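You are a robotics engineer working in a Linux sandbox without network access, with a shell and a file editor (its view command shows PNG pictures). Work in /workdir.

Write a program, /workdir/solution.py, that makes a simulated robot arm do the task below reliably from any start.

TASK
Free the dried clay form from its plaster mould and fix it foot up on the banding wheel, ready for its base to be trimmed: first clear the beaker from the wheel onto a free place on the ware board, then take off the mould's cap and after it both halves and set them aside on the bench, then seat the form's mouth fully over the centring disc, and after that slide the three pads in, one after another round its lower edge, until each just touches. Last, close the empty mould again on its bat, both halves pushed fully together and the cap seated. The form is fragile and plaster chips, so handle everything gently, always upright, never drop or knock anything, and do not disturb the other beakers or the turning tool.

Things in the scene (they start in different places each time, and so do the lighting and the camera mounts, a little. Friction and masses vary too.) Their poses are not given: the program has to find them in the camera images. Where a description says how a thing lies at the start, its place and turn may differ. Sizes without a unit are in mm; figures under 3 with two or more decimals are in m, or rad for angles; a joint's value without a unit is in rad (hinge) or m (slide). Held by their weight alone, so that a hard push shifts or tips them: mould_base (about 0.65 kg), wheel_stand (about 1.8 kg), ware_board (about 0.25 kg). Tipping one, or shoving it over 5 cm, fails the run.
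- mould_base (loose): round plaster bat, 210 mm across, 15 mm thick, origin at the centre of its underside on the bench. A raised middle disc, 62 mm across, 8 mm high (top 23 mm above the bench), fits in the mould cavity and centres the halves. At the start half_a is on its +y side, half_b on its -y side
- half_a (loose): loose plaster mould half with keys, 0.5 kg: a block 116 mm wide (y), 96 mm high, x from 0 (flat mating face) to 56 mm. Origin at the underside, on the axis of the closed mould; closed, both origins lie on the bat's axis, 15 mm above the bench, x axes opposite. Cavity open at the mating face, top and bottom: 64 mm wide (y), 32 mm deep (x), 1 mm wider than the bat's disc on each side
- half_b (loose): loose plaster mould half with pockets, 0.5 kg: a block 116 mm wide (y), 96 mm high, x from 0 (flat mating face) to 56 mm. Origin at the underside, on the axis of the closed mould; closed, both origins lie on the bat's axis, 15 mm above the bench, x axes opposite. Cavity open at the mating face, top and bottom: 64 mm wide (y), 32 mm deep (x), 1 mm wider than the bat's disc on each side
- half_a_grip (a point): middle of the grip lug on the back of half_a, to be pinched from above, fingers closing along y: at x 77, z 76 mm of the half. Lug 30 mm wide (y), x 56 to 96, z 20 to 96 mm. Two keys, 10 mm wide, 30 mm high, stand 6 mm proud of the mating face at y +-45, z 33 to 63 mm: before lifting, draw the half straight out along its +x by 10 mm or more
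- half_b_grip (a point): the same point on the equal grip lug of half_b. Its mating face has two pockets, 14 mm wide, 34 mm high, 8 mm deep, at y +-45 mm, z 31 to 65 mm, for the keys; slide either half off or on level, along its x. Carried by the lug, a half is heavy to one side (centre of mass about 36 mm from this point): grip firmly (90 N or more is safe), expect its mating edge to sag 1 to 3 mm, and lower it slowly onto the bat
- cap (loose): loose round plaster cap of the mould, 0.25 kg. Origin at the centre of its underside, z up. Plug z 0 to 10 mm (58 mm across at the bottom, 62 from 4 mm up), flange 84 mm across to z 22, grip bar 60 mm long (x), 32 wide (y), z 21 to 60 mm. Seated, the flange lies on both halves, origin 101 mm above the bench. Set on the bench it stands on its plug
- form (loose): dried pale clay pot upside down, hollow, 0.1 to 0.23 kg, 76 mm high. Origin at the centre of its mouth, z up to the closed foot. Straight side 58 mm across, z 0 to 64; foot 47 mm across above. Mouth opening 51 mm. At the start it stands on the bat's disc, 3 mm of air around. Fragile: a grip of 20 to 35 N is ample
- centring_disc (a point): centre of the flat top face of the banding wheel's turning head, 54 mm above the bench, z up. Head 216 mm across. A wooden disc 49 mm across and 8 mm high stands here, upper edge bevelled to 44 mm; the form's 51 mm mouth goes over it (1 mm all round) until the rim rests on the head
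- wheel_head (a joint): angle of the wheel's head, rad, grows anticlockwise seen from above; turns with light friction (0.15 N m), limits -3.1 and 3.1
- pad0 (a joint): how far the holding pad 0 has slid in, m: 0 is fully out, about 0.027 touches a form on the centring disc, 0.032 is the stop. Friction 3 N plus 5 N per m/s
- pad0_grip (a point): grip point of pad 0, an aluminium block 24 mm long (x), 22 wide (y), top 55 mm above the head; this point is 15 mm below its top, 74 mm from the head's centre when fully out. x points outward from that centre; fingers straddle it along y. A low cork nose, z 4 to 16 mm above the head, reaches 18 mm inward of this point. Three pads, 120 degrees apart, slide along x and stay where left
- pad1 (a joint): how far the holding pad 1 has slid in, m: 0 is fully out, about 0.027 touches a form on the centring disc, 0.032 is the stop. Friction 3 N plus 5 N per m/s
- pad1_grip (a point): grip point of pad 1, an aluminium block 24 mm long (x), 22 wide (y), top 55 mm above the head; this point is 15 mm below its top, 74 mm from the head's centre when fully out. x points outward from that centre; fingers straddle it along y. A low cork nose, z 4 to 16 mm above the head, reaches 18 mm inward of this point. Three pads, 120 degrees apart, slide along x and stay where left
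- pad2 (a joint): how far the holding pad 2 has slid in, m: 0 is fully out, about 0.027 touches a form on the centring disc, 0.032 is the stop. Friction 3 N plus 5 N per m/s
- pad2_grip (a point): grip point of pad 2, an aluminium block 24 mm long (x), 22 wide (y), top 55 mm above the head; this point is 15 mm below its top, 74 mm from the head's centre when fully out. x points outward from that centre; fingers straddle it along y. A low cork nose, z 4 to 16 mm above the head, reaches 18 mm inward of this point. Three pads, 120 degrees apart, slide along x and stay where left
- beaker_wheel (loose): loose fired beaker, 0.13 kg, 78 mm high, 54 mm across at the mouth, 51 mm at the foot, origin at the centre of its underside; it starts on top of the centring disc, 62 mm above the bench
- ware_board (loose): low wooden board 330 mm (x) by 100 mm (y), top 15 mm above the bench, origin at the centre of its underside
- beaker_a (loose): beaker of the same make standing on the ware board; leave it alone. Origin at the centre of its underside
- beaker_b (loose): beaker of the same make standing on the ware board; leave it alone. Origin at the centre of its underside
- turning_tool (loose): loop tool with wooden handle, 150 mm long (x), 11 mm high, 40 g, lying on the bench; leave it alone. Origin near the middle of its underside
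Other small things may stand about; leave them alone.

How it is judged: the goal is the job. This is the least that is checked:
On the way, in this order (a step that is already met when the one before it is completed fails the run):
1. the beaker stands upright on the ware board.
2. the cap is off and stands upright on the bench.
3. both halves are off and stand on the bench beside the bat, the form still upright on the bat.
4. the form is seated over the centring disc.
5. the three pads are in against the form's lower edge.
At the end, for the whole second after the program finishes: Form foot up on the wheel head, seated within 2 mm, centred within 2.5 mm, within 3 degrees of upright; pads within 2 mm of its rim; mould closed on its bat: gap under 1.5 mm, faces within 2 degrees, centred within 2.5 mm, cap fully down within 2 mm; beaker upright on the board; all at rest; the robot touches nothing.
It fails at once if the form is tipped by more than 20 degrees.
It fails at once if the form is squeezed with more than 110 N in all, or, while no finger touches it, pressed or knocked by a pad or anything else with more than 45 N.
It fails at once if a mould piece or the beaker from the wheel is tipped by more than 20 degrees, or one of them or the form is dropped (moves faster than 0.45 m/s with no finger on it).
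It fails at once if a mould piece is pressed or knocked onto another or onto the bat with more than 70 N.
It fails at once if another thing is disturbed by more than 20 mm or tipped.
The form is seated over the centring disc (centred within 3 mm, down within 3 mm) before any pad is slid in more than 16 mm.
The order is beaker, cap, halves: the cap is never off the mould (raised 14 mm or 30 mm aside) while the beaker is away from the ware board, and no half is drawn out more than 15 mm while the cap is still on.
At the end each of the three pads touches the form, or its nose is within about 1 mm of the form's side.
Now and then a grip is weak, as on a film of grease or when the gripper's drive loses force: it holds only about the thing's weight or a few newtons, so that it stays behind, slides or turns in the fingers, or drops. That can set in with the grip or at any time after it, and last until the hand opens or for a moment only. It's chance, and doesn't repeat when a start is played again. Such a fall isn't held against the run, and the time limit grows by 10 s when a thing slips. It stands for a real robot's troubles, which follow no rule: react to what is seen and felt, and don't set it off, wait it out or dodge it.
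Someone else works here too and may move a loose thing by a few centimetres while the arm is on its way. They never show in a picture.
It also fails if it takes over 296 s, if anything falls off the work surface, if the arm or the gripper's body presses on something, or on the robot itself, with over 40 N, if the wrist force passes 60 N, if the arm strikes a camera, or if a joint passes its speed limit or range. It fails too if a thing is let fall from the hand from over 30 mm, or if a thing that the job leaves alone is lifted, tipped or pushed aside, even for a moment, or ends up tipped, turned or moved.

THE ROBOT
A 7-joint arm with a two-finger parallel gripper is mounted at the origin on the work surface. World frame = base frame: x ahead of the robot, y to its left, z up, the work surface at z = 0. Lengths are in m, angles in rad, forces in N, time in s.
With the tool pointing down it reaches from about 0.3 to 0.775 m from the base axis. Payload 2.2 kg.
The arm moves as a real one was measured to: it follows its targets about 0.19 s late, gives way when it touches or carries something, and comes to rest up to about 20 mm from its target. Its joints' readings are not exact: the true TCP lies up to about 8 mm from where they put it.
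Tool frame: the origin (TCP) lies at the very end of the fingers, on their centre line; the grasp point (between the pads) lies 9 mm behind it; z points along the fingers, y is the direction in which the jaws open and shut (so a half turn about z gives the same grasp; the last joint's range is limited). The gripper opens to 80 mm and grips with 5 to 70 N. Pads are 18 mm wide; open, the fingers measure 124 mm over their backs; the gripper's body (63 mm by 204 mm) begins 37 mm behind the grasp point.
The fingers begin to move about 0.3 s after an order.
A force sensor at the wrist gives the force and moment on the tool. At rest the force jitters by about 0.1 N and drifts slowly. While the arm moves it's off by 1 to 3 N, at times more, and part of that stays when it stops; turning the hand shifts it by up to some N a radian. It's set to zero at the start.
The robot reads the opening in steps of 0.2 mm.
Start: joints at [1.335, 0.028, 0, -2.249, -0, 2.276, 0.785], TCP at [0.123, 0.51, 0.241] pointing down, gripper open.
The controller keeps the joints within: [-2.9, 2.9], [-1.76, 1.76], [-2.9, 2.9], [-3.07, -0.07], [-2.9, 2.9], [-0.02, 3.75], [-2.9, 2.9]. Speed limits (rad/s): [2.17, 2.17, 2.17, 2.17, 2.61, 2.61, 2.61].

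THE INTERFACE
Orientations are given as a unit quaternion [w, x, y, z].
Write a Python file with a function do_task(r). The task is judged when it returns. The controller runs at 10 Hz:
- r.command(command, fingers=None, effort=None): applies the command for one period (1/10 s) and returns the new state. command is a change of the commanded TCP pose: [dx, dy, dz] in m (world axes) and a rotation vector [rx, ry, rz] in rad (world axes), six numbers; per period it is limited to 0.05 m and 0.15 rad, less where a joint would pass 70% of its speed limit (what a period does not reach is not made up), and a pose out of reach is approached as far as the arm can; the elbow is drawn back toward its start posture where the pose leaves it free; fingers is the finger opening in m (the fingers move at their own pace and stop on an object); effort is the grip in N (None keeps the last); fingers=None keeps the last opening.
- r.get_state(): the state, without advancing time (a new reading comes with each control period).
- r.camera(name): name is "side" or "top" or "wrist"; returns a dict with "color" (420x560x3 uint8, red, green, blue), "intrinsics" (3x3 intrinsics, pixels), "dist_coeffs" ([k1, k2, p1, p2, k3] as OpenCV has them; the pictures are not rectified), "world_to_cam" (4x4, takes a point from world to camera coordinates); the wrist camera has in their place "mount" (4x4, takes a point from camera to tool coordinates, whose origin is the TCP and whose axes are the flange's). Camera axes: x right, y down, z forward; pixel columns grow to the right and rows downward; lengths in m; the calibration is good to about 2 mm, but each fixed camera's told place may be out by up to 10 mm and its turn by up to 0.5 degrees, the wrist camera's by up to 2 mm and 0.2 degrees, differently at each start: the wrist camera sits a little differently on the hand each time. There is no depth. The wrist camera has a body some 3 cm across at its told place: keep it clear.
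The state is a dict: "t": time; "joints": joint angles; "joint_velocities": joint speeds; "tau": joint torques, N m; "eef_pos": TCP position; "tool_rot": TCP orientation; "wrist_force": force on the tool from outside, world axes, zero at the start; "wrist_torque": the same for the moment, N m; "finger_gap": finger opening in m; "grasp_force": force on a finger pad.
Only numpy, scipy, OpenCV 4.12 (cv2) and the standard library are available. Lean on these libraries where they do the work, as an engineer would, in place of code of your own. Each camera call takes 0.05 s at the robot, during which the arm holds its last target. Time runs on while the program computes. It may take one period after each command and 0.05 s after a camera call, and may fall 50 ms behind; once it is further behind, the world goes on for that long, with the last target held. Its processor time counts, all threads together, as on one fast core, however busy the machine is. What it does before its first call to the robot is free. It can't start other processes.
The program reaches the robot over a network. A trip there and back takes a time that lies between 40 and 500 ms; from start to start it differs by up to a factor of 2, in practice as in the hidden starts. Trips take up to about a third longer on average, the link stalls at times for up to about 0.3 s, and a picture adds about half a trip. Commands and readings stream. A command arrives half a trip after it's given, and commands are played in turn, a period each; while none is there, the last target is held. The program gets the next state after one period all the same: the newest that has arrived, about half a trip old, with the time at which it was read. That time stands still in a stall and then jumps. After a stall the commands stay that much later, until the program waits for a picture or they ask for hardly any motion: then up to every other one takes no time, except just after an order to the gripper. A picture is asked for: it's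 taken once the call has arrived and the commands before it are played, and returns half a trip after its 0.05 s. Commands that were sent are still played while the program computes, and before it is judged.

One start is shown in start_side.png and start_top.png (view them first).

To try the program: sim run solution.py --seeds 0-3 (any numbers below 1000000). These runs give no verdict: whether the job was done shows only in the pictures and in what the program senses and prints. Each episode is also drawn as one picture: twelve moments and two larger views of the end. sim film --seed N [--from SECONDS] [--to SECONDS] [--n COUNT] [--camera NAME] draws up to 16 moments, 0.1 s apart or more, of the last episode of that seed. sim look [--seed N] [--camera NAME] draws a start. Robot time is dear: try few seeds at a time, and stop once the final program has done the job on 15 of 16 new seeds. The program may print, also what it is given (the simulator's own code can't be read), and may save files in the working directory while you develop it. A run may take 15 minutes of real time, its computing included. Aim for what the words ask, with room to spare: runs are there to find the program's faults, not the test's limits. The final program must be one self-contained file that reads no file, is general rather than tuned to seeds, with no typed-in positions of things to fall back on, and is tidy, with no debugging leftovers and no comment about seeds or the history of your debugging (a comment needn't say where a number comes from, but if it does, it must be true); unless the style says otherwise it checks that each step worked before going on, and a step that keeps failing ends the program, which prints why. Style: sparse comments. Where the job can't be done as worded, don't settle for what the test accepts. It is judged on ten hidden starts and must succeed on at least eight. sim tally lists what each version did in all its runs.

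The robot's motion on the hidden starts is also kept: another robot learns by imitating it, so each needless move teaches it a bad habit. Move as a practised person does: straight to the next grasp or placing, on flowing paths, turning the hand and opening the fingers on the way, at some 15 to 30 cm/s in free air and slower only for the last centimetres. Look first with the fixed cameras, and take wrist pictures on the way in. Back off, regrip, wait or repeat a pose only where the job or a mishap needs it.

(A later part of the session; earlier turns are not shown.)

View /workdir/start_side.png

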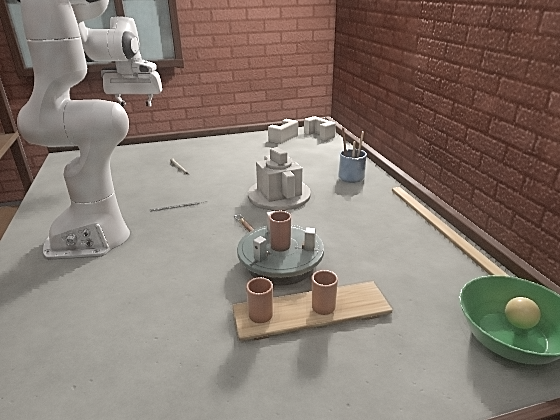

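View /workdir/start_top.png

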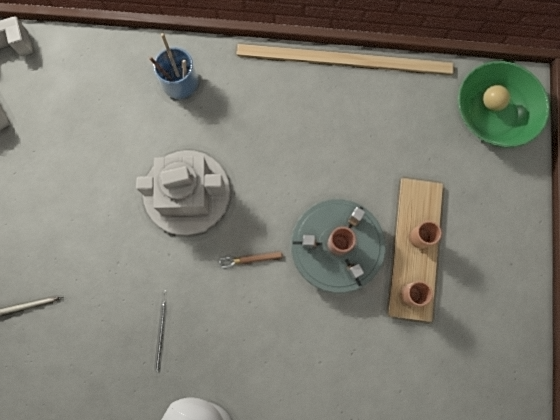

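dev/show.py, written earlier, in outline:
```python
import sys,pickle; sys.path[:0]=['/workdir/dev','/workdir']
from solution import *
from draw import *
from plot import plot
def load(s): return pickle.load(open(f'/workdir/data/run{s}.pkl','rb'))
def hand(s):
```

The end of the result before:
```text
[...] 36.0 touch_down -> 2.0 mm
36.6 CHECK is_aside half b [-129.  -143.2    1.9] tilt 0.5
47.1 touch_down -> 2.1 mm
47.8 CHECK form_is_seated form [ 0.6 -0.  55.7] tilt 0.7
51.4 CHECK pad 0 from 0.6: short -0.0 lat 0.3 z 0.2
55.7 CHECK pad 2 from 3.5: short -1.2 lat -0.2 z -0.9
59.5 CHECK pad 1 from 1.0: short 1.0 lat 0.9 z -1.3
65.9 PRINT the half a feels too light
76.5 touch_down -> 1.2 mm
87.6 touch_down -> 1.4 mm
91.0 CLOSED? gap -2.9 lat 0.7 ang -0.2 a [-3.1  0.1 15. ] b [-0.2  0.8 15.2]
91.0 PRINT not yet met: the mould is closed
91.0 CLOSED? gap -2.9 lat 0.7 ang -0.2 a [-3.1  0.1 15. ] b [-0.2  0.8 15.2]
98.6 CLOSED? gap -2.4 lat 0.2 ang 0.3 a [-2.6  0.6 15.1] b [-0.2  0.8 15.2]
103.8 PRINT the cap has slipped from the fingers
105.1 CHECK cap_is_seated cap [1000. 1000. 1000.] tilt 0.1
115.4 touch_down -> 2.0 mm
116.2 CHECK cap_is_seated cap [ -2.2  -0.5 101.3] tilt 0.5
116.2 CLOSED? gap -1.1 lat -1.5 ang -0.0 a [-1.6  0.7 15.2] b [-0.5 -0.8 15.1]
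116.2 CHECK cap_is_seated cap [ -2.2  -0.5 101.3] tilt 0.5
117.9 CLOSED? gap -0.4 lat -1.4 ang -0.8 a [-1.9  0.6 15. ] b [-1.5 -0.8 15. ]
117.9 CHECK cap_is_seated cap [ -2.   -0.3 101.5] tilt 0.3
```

```bash
cd /workdir && python3 dev/show.py 3 ev 60 125; python3 dev/show.py 3 p 46 106
```

View /tmp/p.png

```text
63.3 VIEW 15 v=[ 1. -1. -0. -4.  8. -9.]
63.3   find half a 0.68 [485.9 246.7 3.0 | -0.43 -0.28 92.7] d=[0.5 -0.8 -0.8 | -0.43 -0.28 0.2]
65.0 pick -> [-76.0 0.0 -66.3 | 0.00 0.00 0.0] gap 29.7
65.9 PRINT the half a feels too light
66.2 VIEW 16 v=[-4. -4. -4. -6. 10. -2.]
66.2   fit half a 0.09 [489.4 231.9 51.5 | -0.15 -0.68 92.5] d=[0.0 -1.3 0.9 | -0.45 -0.02 -0.0]
66.2   fit_from half a 0.25 [488.3 265.0 26.3 | 14.97 0.03 92.7] d=[-1.1 33.2 -25.2 | 15.11 0.68 0.2]
66.2 measure_in_hand -> [-76.0 0.0 -66.3 | 0.00 0.00 0.0] gap 0.5
68.8 VIEW 17 v=[-0. -0. -0. -1.  2.  1.]
68.8   find half a 0.72 [485.5 245.5 2.6 | -0.63 -0.14 92.1] d=[-0.3 -1.1 1.1 | -0.63 -0.14 -0.5]
68.8   find half a 0.65 [485.8 245.7 2.7 | 0.08 -0.33 92.0] d=[-0.0 -0.9 -16.8 | 0.08 -0.33 -0.6]
68.8   find half a 0.28 [494.1 238.5 62.4 | -2.27 -1.46 92.5] d=[8.3 -8.2 3.9 | -2.27 -1.46 -0.1]
71.2 VIEW 18 v=[ 1.  2.  2.  1. -4. -4.]
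71.2   find half a 0.67 [486.0 247.4 3.8 | 0.10 -0.17 92.3] d=[0.4 1.8 1.2 | 0.10 -0.17 0.1]
72.9 pick -> [-74.9 0.0 -66.3 | 0.00 0.00 0.0] gap 29.7
75.0 VIEW 19 v=[ 1. -1.  0.  1. -2.  4.]
75.0   fit half a 0.74 [487.8 146.6 36.7 | -0.04 -0.03 92.3] d=[0.0 0.5 -0.6 | 0.05 -0.01 -0.0]
75.0   fit_from half a 0.74 [487.8 146.6 36.7 | -0.04 -0.03 92.3] d=[0.0 -0.0 0.0 | -0.00 -0.00 -0.0]
75.0 measure_in_hand -> [-74.5 -0.0 -67.0 | -0.01 -0.05 -0.0] gap 29.7
75.0   find bat 0.79 [490.6 111.8 1.7 | -0.07 -0.08 92.6] d=[1.5 1.2 0.2 | -0.07 -0.08 0.0]
75.0   misread [ 0.5   0.2  -1.42]
76.5 touch_down -> 1.2 mm
76.7 VIEW 20 v=[-0.  0. -0.  0.  0.  0.]
76.7   fit half a 0.71 [490.0 127.5 18.4 | -0.31 -0.01 92.4] d=[-0.1 -0.4 0.6 | -0.34 -0.00 -0.0]
76.7   fit_from half a 0.71 [490.0 127.5 18.4 | -0.32 -0.01 92.4] d=[0.0 -0.0 0.0 | -0.01 -0.00 0.0]
76.7 measure_in_hand -> [-74.8 0.1 -66.4 | 0.00 0.28 -0.1] gap 29.7
76.7   find bat 0.83 [490.3 112.1 1.7 | -0.10 -0.12 92.6] d=[-0.2 0.2 0.1 | -0.10 -0.12 0.0]
76.7   misread [ 0.53  0.21 -1.42]
79.2 VIEW 21 v=[-2. -1. -2. -3.  7.  1.]
79.2   find bat+half a 0.79 [490.2 112.2 1.7 | -0.28 -0.19 92.2] d=[-0.1 0.1 -0.0 | -0.28 -0.19 -0.3]
79.2   misread [ 0.59  0.23 -1.42]
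79.2   fit bat 0.81 [490.1 112.2 1.7 | -0.22 -0.15 92.2] d=[-0.0 -0.1 0.1 | 0.00 0.00 0.0]
79.2   fit half a 0.67 [489.9 109.5 16.8 | -0.00 -0.01 91.9] d=[-0.3 -0.4 0.1 | 0.00 -0.01 -0.2]
82.0 VIEW 22 v=[ 3.  8. -0. 16. -2.  9.]
82.0   find half b 0.74 [636.3 -12.2 3.7 | -0.29 -0.00 -87.2] d=[-0.4 -0.3 0.1 | -0.29 -0.00 -0.3]
83.6 pick -> [74.3 0.0 -67.9 | 0.00 0.00 -180.0] gap 29.7
86.1 VIEW 23 v=[ 2. -1.  1. -0. -7. -7.]
86.1   fit half b 0.75 [490.8 76.0 45.1 | -0.75 -0.09 -88.0] d=[-0.2 0.2 -0.3 | -0.71 -0.04 0.1]
86.1   fit_from half b 0.75 [490.8 75.9 45.2 | -1.07 -0.12 -88.1] d=[0.0 -0.1 0.1 | -0.32 -0.03 -0.1]
86.1 measure_in_hand -> [74.4 0.2 -68.2 | -0.02 0.71 -179.9] gap 29.7
86.1   find bat 0.77 [487.7 111.8 1.3 | 0.02 0.00 92.2] d=[-2.4 -0.4 -0.3 | 0.02 0.00 0.0]
86.1   misread [ 0.59  0.23 -1.42]
87.6 touch_down -> 1.4 mm
87.9 VIEW 24 v=[-0.  1.  0.  0.  1.  1.]
87.9   fit half b 0.73 [488.7 95.8 17.6 | -0.02 -0.14 -88.1] d=[-0.1 -0.1 -0.1 | -0.01 -0.01 0.1]
87.9   fit_from half b 0.73 [488.7 95.7 17.6 | -0.06 -0.14 -88.1] d=[0.0 -0.0 0.0 | -0.04 0.00 -0.0]
87.9 measure_in_hand -> [74.3 0.3 -68.3 | -0.03 0.73 -179.9] gap 29.7
87.9   find bat+half a 0.54 [488.2 112.1 2.4 | -0.36 0.13 90.9] d=[0.5 0.3 1.0 | -0.36 0.13 -1.3]
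87.9   misread [ 0.66  0.2  -1.42]
87.9   fit bat 0.71 [488.3 112.1 2.5 | -0.28 0.11 90.9] d=[0.0 -0.1 -0.0 | 0.00 0.00 -0.0]
87.9   fit half a 0.43 [488.6 109.7 17.5 | -0.00 0.00 90.5] d=[0.6 0.1 -0.0 | -0.00 0.00 0.0]
91.0 VIEW 25 v=[-3. -1. -3. -1. 10. -1.]
91.0   find bat+half b 0.59 [489.1 112.4 2.8 | -0.04 -0.36 91.2] d=[0.8 0.4 0.3 | -0.04 -0.36 0.3]
91.0   misread [ 0.67  0.27 -1.42]
91.0   fit bat 0.47 [489.3 113.0 2.8 | -0.03 -0.29 91.2] d=[0.3 0.6 0.0 | -0.00 0.00 -0.0]
91.0   fit half b 0.73 [488.5 112.8 18.0 | 0.01 -0.05 -89.4] d=[-0.3 -0.4 0.2 | 0.01 -0.05 -0.2]
91.0 CLOSED? gap -2.9 lat 0.7 ang -0.2 a [-3.1  0.1 15. ] b [-0.2  0.8 15.2]
91.0 PRINT not yet met: the mould is closed
91.0 CLOSED? gap -2.9 lat 0.7 ang -0.2 a [-3.1  0.1 15. ] b [-0.2  0.8 15.2]
93.1 VIEW 26 v=[ 2.  0.  0. -1. -1. -8.]
93.1   find bat+half a 0.54 [489.5 111.1 0.8 | -0.80 -0.25 91.1] d=[0.2 -1.9 -2.0 | -0.80 -0.25 -0.1]
93.1   misread [ 0.84  0.26 -1.42]
93.1   fit bat 0.77 [489.4 111.5 0.7 | -0.64 -0.20 91.1] d=[0.0 -0.1 0.1 | 0.00 0.00 -0.0]
93.1   fit half a 0.48 [489.6 109.8 15.7 | 0.02 -0.01 90.6] d=[0.2 1.2 0.0 | 0.02 -0.01 -0.2]
93.1   find half a 0.63 [488.7 112.0 17.7 | 0.28 -0.10 90.5] d=[-0.8 2.1 2.0 | 0.28 -0.10 -0.1]
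94.9 pick -> [-74.6 0.0 -67.2 | 0.00 0.00 0.0] gap 29.7
96.0 VIEW 27 v=[-1.  1. -0. -0.  1. -3.]
96.0   fit half a 0.76 [490.1 121.9 18.5 | -0.15 -0.06 90.6] d=[-0.0 0.4 0.4 | -0.12 0.01 -0.0]
96.0   fit_from half a 0.77 [490.1 121.7 18.3 | -0.30 -0.07 90.6] d=[0.0 -0.2 -0.2 | -0.15 -0.01 0.0]
96.0 measure_in_hand -> [-74.3 0.0 -66.8 | 0.01 0.12 -0.0] gap 29.7
96.0   find bat 0.84 [490.1 112.2 1.6 | -0.04 -0.02 91.1] d=[0.6 0.8 0.8 | -0.04 -0.02 -0.0]
96.0   misread [ 0.85  0.26 -1.42]
98.6 VIEW 28 v=[-1.  0. -1. -1.  4.  0.]
98.6   find bat+half a 0.76 [489.9 112.4 1.5 | 0.13 -0.01 90.9] d=[-0.2 0.1 -0.0 | 0.13 -0.01 -0.2]
98.6   misread [ 0.82  0.27 -1.42]
98.6   fit bat 0.81 [489.9 112.4 1.6 | 0.10 -0.01 90.9] d=[-0.0 0.1 -0.0 | -0.00 0.00 0.0]
98.6   fit half a 0.62 [489.3 109.8 16.7 | 0.00 -0.02 90.0] d=[-0.4 -1.0 0.1 | 0.00 -0.02 -0.3]
98.6 CLOSED? gap -2.4 lat 0.2 ang 0.3 a [-2.6  0.6 15.1] b [-0.2  0.8 15.2]
101.0 VIEW 29 v=[ 1.  1.  1.  2. -3. -5.]
101.0   find cap 0.81 [312.2 229.0 0.5 | -0.04 -0.00 82.7] d=[-0.4 -0.5 -0.5 | -0.04 -0.00 0.7]
101.0   fit_from cap 0.82 [312.2 229.0 0.5 | -0.05 -0.01 82.7] d=[-0.0 -0.0 -0.1 | -0.01 -0.01 0.0]
102.7 pick -> [-0.6 0.0 -32.4 | 0.00 0.00 0.0] gap 31.7
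103.8 PRINT the cap has slipped from the fingers
104.0 VIEW 30 v=[-3. -2. -2. -8. 13. -0.]
104.0   fit cap 0.07 [351.3 205.3 87.9 | 0.26 -0.60 82.7] d=[-0.1 -0.2 0.0 | -0.04 0.00 0.0]
104.0   fit_from cap 0.15 [355.3 233.9 70.6 | 24.35 -3.64 82.9] d=[3.9 28.6 -17.3 | 24.07 -3.10 0.2]
104.0 measure_in_hand -> [-0.6 0.0 -32.4 | 0.00 0.00 0.0] gap 0.5
105.1 CHECK cap_is_seated cap [1000. 1000. 1000.] tilt 0.1
106.7 VIEW 31 v=[-0.  0.  1. -1.  2. -4.]
106.7   find cap 0.87 [315.3 225.4 -1.7 | -1.10 1.41 81.9] d=[2.4 -3.5 -3.2 | -1.12 1.40 -1.0]
106.7   find cap 0.65 [316.9 233.3 13.0 | -1.15 0.18 82.8] d=[4.0 4.4 -6.6 | -1.15 0.17 -0.1]
106.7   find cap 0.39 [310.4 243.5 56.8 | 2.32 2.72 80.4] d=[-2.4 14.6 -1.7 | 2.26 2.77 -2.4]
106.7   find cap 0.28 [312.0 254.8 101.8 | 0.32 1.19 78.1] d=[-0.9 25.9 -2.8 | 0.28 1.20 -4.7]
109.2 VIEW 32 v=[-2.  0. -1. -2.  2.  5.]
109.2   find cap 0.81 [315.3 228.7 0.6 | -0.06 0.01 83.6] d=[0.0 3.4 2.2 | -0.06 0.01 1.7]
109.2   fit_from cap 0.82 [315.3 228.8 0.7 | -0.07 0.01 83.6] d=[0.0 0.0 0.1 | -0.01 0.00 0.0]
110.8 pick -> [-0.6 0.0 -33.3 | 0.00 0.00 0.0] gap 31.7
113.5 VIEW 33 v=[-1.  4.  0.  1.  2.  9.]
113.5   fit cap 0.69 [490.6 111.9 138.4 | 1.72 -0.18 83.6] d=[-0.0 1.2 0.9 | 1.73 -0.19 0.0]
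113.5   fit_from cap 0.70 [490.7 112.6 138.4 | 3.06 -0.34 83.5] d=[0.2 0.7 -0.0 | 1.34 -0.16 -0.0]
113.5 measure_in_hand -> [0.7 0.2 -32.4 | 0.01 -1.74 0.0] gap 31.7
113.5   find bat+half a+half b 0.58 [488.7 111.5 1.5 | -0.02 0.04 91.2] d=[-1.1 -0.9 -0.1 | -0.02 0.04 0.4]
113.5   misread [ 0.82  0.27 -1.42]
113.5   fit bat 0.77 [488.8 111.4 1.4 | -0.01 0.03 91.2] d=[-0.0 -0.1 -0.1 | -0.00 0.00 -0.0]
113.5   fit half a 0.61 [488.2 109.3 16.6 | 0.05 -0.00 90.3] d=[-0.0 0.4 0.1 | 0.05 -0.00 -0.1]
113.5   fit half b 0.40 [489.7 110.8 16.5 | 0.00 0.00 -90.0] d=[1.6 -0.5 0.0 | 0.00 0.00 -0.7]
115.4 touch_down -> 2.0 mm
116.2 VIEW 34 v=[-1.  2.  0.  0.  1. -1.]
116.2   find bat+half a 0.49 [488.5 112.1 1.9 | 0.09 0.19 91.3] d=[-0.3 0.7 0.5 | 0.09 0.19 0.1]
116.2   misread [ 0.8   0.23 -1.42]
116.2   fit bat 0.77 [488.7 111.9 1.8 | 0.07 0.15 91.3] d=[0.1 -0.2 -0.1 | -0.00 0.00 0.0]
116.2   fit half a 0.66 [488.0 110.3 17.0 | 0.02 -0.03 90.1] d=[-0.1 0.3 0.2 | 0.02 -0.03 -0.3]
116.2   fit_from cap 0.65 [489.2 109.8 103.1 | 0.39 0.38 83.5] d=[-0.2 -0.7 -1.8 | 0.30 0.26 -0.2]
116.2 CHECK cap_is_seated cap [ -2.2  -0.5 101.3] tilt 0.5
116.2 CLOSED? gap -1.1 lat -1.5 ang -0.0 a [-1.6  0.7 15.2] b [-0.5 -0.8 15.1]
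116.2 CHECK cap_is_seated cap [ -2.2  -0.5 101.3] tilt 0.5
117.9 VIEW 35 v=[-0.  1. -0.  3.  1.  6.]
117.9   find bat+half a+half b 0.44 [487.9 110.5 2.0 | -0.36 0.06 91.1] d=[-0.8 -1.5 0.2 | -0.36 0.06 -0.2]
117.9   misread [ 0.87  0.21 -1.42]
117.9   fit bat 0.71 [488.0 111.1 1.9 | -0.29 0.05 91.1] d=[0.0 0.4 -0.2 | 0.00 -0.00 0.0]
117.9   fit half a 0.65 [487.4 109.3 16.9 | -0.00 -0.00 90.5] d=[0.2 0.1 -0.0 | -0.00 -0.00 0.6]
117.9   fit half b 0.66 [488.8 109.7 17.0 | 0.00 -0.00 -90.3] d=[0.1 -0.6 0.0 | 0.00 -0.00 -0.1]
117.9 CLOSED? gap -0.4 lat -1.4 ang -0.8 a [-1.9  0.6 15. ] b [-1.5 -0.8 15. ]
117.9 CHECK cap_is_seated cap [ -2.   -0.3 101.5] tilt 0.3
120.8 VIEW 36 v=[-1. -2.  4. -6. -2.  3.]
120.8   find wheel 0.53 [543.9 -233.2 2.2 | 0.12 -0.04 38.7] d=[-0.7 0.6 -0.0 | 0.12 -0.04 -0.7]
120.8   misread [ 0.84  0.21 -1.42]
120.8   fit form 0.75 [543.0 -232.7 56.9 | -0.61 0.10 38.4] d=[-1.0 0.3 -1.0 | -0.24 -0.09 0.0]
```

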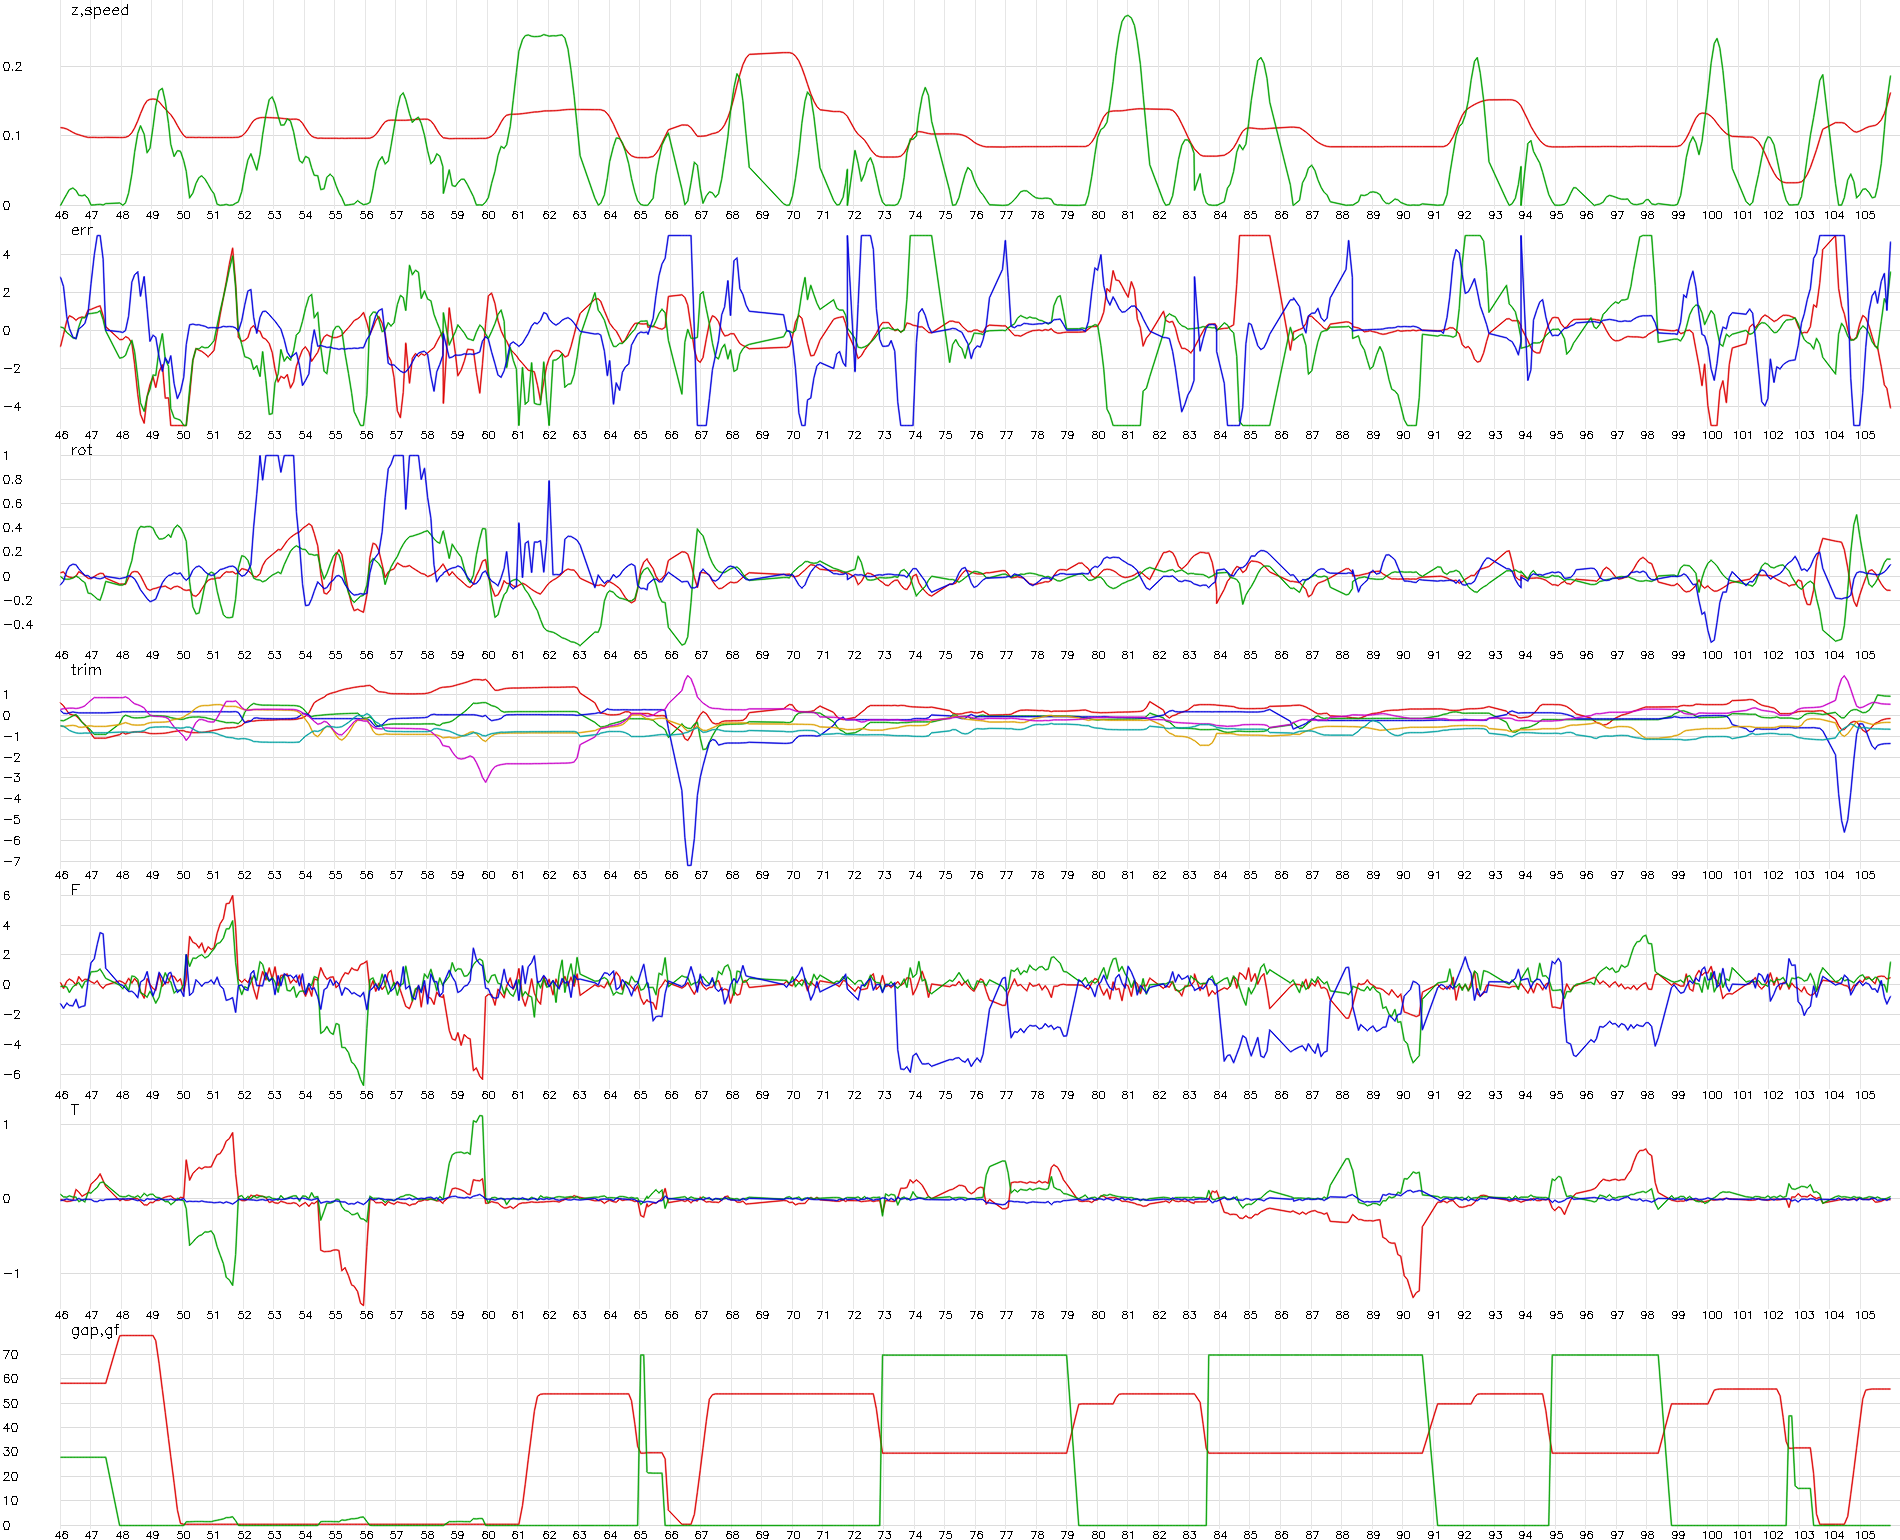

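```bash
cd /workdir && cat > /tmp/t6.py <<'E'
import os; os.environ['OMP_NUM_THREADS']='1'
import sys; sys.path.insert(0,'/workdir/dev')
from show import *
from collections import defaultdict
R=defaultdict(list)
for s in range(5):
    for i,rec in enumerate(load(s)['views']):
        if i<2: continue
        S,v,sh=rebuild(rec)
        for base,rs in ((S.bat,[(S.halves[0],15),(S.halves[1],15),(S.cap,101),(S.form,23)]),(S.wheel,[(S.beaker,62),(S.form,54)])):
            if base not in sh: continue
            sb=v.fit([base],spread(2,3,.1,1*bool(base.turn)),(4,3,2,2))
            for t,z in rs:
                r=relative(t.pose,base.pose)[:3,3]*1e3
                if np.hypot(*r[:2])<20 and abs(r[2]-z)<4 and len(v.outline([t])[0])>60:
                    sc=v.fit([t],spread(2,3,.3,1*bool(t.turn)),(4,3,2,2))
                    if sc>.5 and sb>.5:
                        d=(t.pose-base.pose)[:3,3]*1e3; h=v.blockers[0].pose
                        R[(base.name,t.name,str(rec['held']),int(round((h[2,3]-base.pose[2,3])*100/3)*3))].append([d@h[:3,0],d@h[:3,1],relative(t.pose,base.pose)[2,3]*1e3-z,sb,sc,(base.pose[2,3])*1e3])
for k in sorted(R): r=np.array(R[k]); print(k,len(r),r.mean(0),r[:,:3].std(0))
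E
python3 /tmp/t6.py; python3 dev/show.py 3 v 21 23 24 25 26 33 34 35 36
```

View /tmp/m.png

```text
('bat', 'cap', 'None', 15) 1 [-5.41  1.17 -0.07  0.81  0.63  1.28] [0. 0. 0.]
('bat', 'cap', 'None', 18) 4 [0.16 0.54 0.36 0.81 0.74 0.85] [0.32 0.62 0.34]
('bat', 'cap', 'None', 21) 6 [-0.06 -0.93 -0.02  0.83  0.7   1.05] [1.07 0.76 0.51]
('bat', 'form', 'None', 15) 10 [0.75 0.06 0.72 0.79 0.68 1.45] [0.83 0.23 0.36]
('bat', 'half a', 'None', 9) 6 [-1.75  0.16  1.71  0.78  0.73  1.97] [0.32 0.35 0.12]
('bat', 'half a', 'None', 15) 7 [-0.78 -0.33  1.32  0.78  0.64  1.79] [0.75 0.31 0.57]
('bat', 'half a', 'None', 18) 4 [-0.57  0.58  1.26  0.81  0.65  0.85] [0.34 0.37 0.25]
('bat', 'half a', 'None', 21) 6 [-0.5  -0.36  0.62  0.83  0.67  1.05] [0.72 0.33 0.41]
('bat', 'half a', 'cap', 18) 5 [-1.27  0.3   0.94  0.79  0.63  1.55] [0.4  0.39 0.27]
('bat', 'half a', 'half a', 9) 5 [14.08  0.19  2.17  0.8   0.74  2.02] [2.22 0.51 0.37]
('bat', 'half b', 'None', 9) 4 [1.4  0.53 1.77 0.64 0.76 1.22] [0.51 0.37 0.75]
('bat', 'half b', 'None', 15) 5 [ 0.41 -0.07  1.66  0.74  0.73  1.03] [0.33 0.13 0.44]
('bat', 'half b', 'None', 18) 4 [0.01 0.55 2.45 0.81 0.68 0.85] [0.4  0.95 0.56]
('bat', 'half b', 'None', 21) 6 [ 0.28 -0.16  2.08  0.83  0.73  1.05] [0.57 0.44 0.3 ]
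('bat', 'half b', 'half b', 9) 5 [-16.15   0.58   1.29   0.74   0.75   1.55] [0.43 0.4  0.39]
('wheel', 'beaker', 'None', 18) 5 [ 0.66 -1.17 -1.69  0.71  0.74  2.1 ] [1.22 0.99 0.46]
('wheel', 'form', 'None', 9) 5 [0.87 0.18 1.35 0.64 0.79 2.51] [0.27 0.18 0.3 ]
('wheel', 'form', 'None', 18) 5 [0.58 0.13 0.53 0.75 0.72 2.05] [0.46 0.81 0.28]
```

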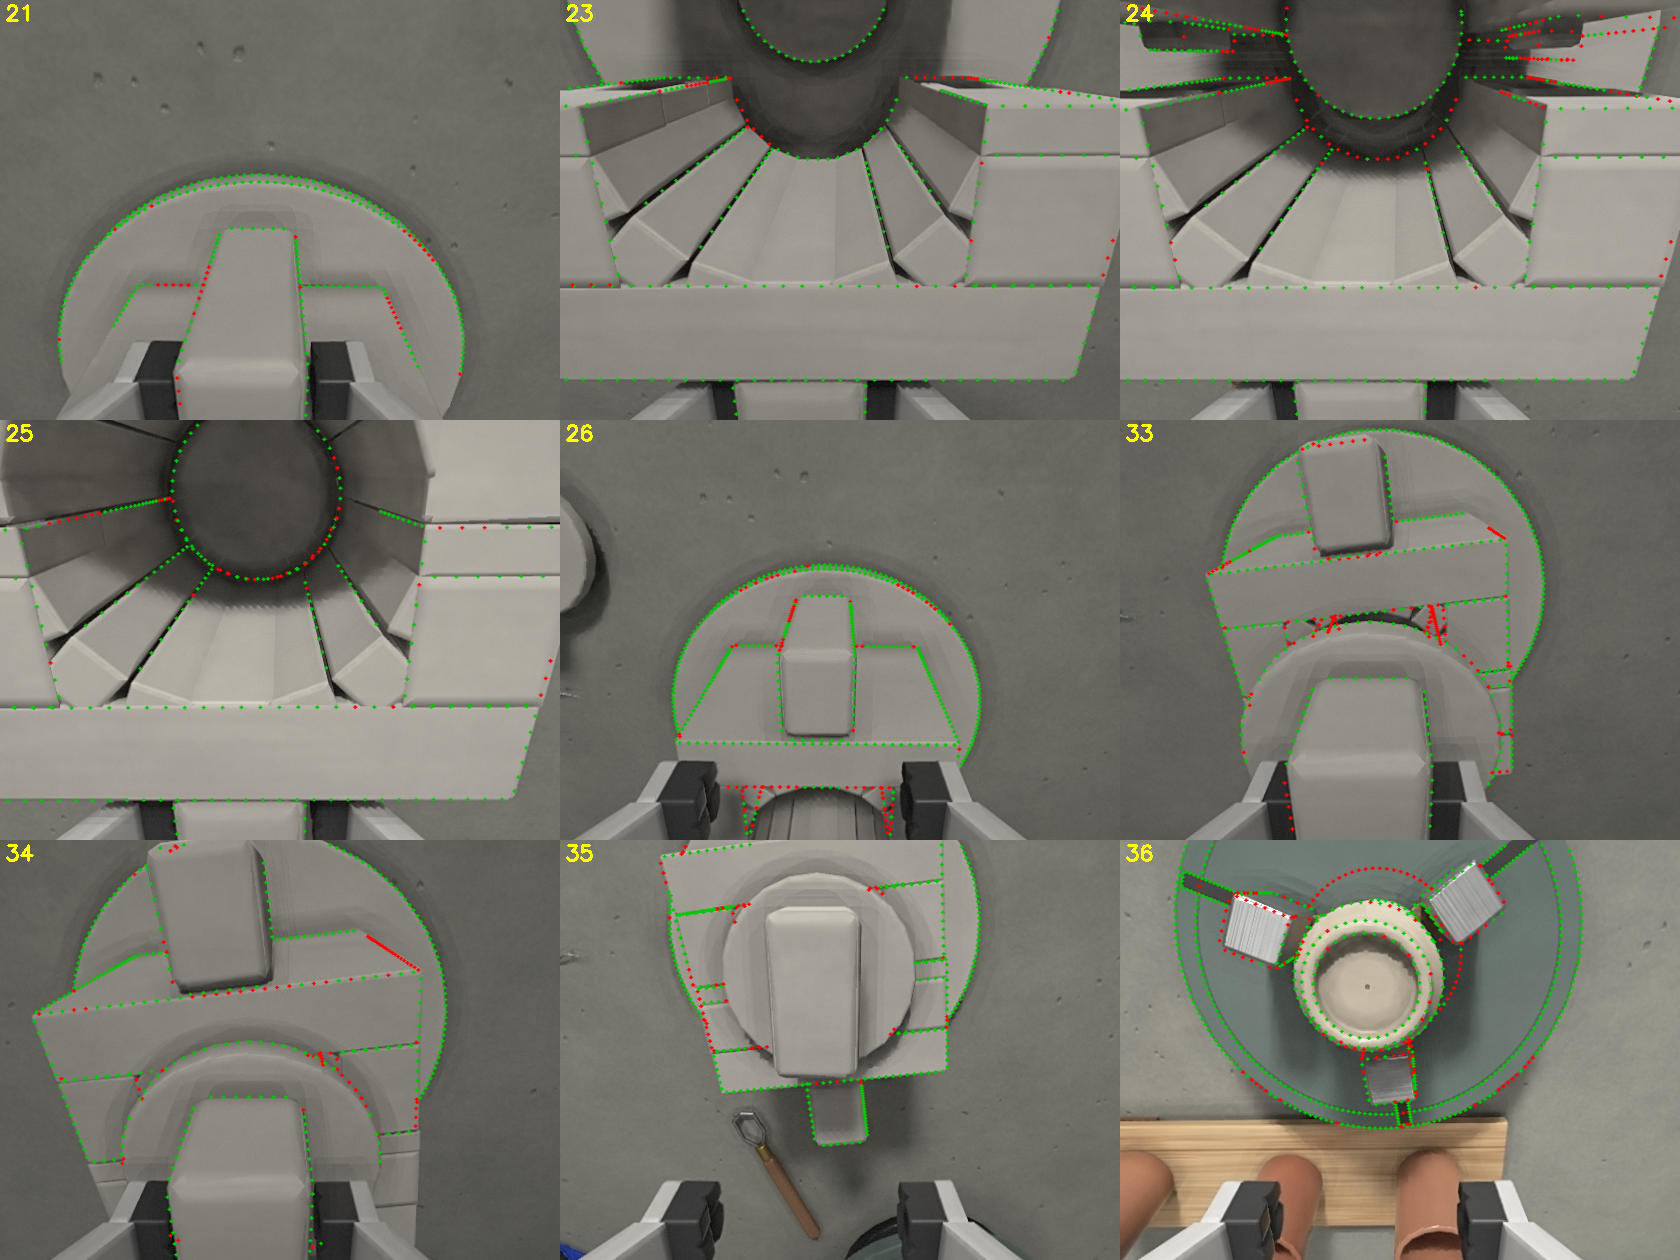

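```bash
cd /workdir && cat > /tmp/t7.py <<'E'
import sys; sys.path.insert(0,'/workdir/dev')
from show import *
L=load(3)
ims=[]
for i,box in ((24,(0,0,560,130)),(25,(0,0,560,130))):
    S,v,sh=rebuild(L['views'][i]); im=cv2.resize(v.image[box[1]:box[3],box[0]:box[2],::-1],None,fx=3,fy=3,interpolation=cv2.INTER_CUBIC); ims.append(im)
    if i==24: ims.append(draw(v,[S.halves[0]],3)[:390])
S,v,sh=rebuild(L['views'][36]); ims.append(cv2.resize(v.image[10:280,90:400,::-1],None,fx=3,fy=3,interpolation=cv2.INTER_CUBIC))
W=1680
cv2.imwrite('/tmp/m.png',np.vstack([np.pad(i,((0,0),(0,W-i.shape[1]),(0,0))) for i in ims]))
for k in L['ticks']:
    if 58.2<k[2]['t']<60: 
        S.wheel.pose
        print('%.2f'%k[2]['t'],(k[7][:3,3]*1e3).round(1),(k[0][:3]*1e3).round(1),np.round(k[2]['wrist_force'],1),np.round(k[2]['wrist_torque'],2))
E
python3 /tmp/t7.py
```

View /tmp/m.png

```text
58.24 [ 444.8 -197.   116.9] [ 446.6 -197.   101.3] [-1.3  0.3  0.2] [-0.01 -0.    0.01]
58.33 [ 444.9 -196.2  110.1] [ 451.1 -198.7   98.4] [-0.5 -0.4  0.2] [-0.02 -0.02  0.02]
58.43 [ 445.7 -196.7  103. ] [ 455.6 -200.3   98.2] [-0.8  0.5 -0.7] [-0.02  0.04 -0.01]
58.53 [ 448.8 -198.3   98.6] [ 459.5 -201.8   98.2] [-0.8 -0.  -0.5] [-0.05  0.   -0.  ]
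58.55 [ 449.5 -198.6   98.1] [ 463.3 -203.2   98.2] [-0.6  0.1  0.1] [-0.03  0.01  0.  ]
58.74 [ 458.7 -201.9   96.8] [ 467.  -204.6   98.2] [-3.   0.6  1. ] [0.03 0.48 0.03]
58.84 [ 461.4 -202.9   96.8] [ 470.7 -206.    98.2] [-3.6  1.5  0.6] [0.14 0.6  0.04]
58.94 [ 463.9 -204.    96.9] [ 474.  -207.3   98.2] [-3.7  0.9  0.2] [0.15 0.62 0.04]
59.02 [ 466.5 -205.    96.9] [ 476.8 -208.3   98.2] [-3.2  1.1 -0.5] [0.14 0.63 0.03]
59.13 [ 470.3 -206.6   96.9] [ 478.8 -209.1   98.2] [-4.   1.1 -0.4] [0.13 0.63 0.02]
59.23 [ 473.8 -207.9   97. ] [ 480.3 -209.6   98.2] [-3.3  0.6 -0.1] [0.11 0.62 0.02]
59.34 [ 476.8 -209.1   97. ] [ 481.5 -210.1   98.2] [-3.5  0.6  0. ] [0.07 0.63 0.03]
59.42 [ 478.6 -209.8   97. ] [ 482.6 -210.5   98.2] [-3.6  0.9  0.3] [0.06 0.6  0.02]
59.53 [ 479.8 -210.4   97. ] [ 483.7 -210.9   98.2] [-5.7  1.4  2.5] [0.26 1.05 0.04]
59.63 [ 479.8 -210.4   97. ] [ 479.6 -210.3   97.1] [-5.6  1.6  1.7] [0.25 1.04 0.05]
59.74 [ 479.9 -210.4   97.1] [ 478.5 -209.9   97.8] [-6.1  1.7  1.4] [0.25 1.13 0.06]
59.83 [ 479.9 -210.4   97.1] [ 476.1 -209.    99.3] [-6.3  1.6  1.3] [0.28 1.12 0.04]
59.93 [ 479.4 -210.3   97.1] [ 473.5 -208.   103.3] [-0.8  0.4 -0.2] [-0.05  0.02  0.01]
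```

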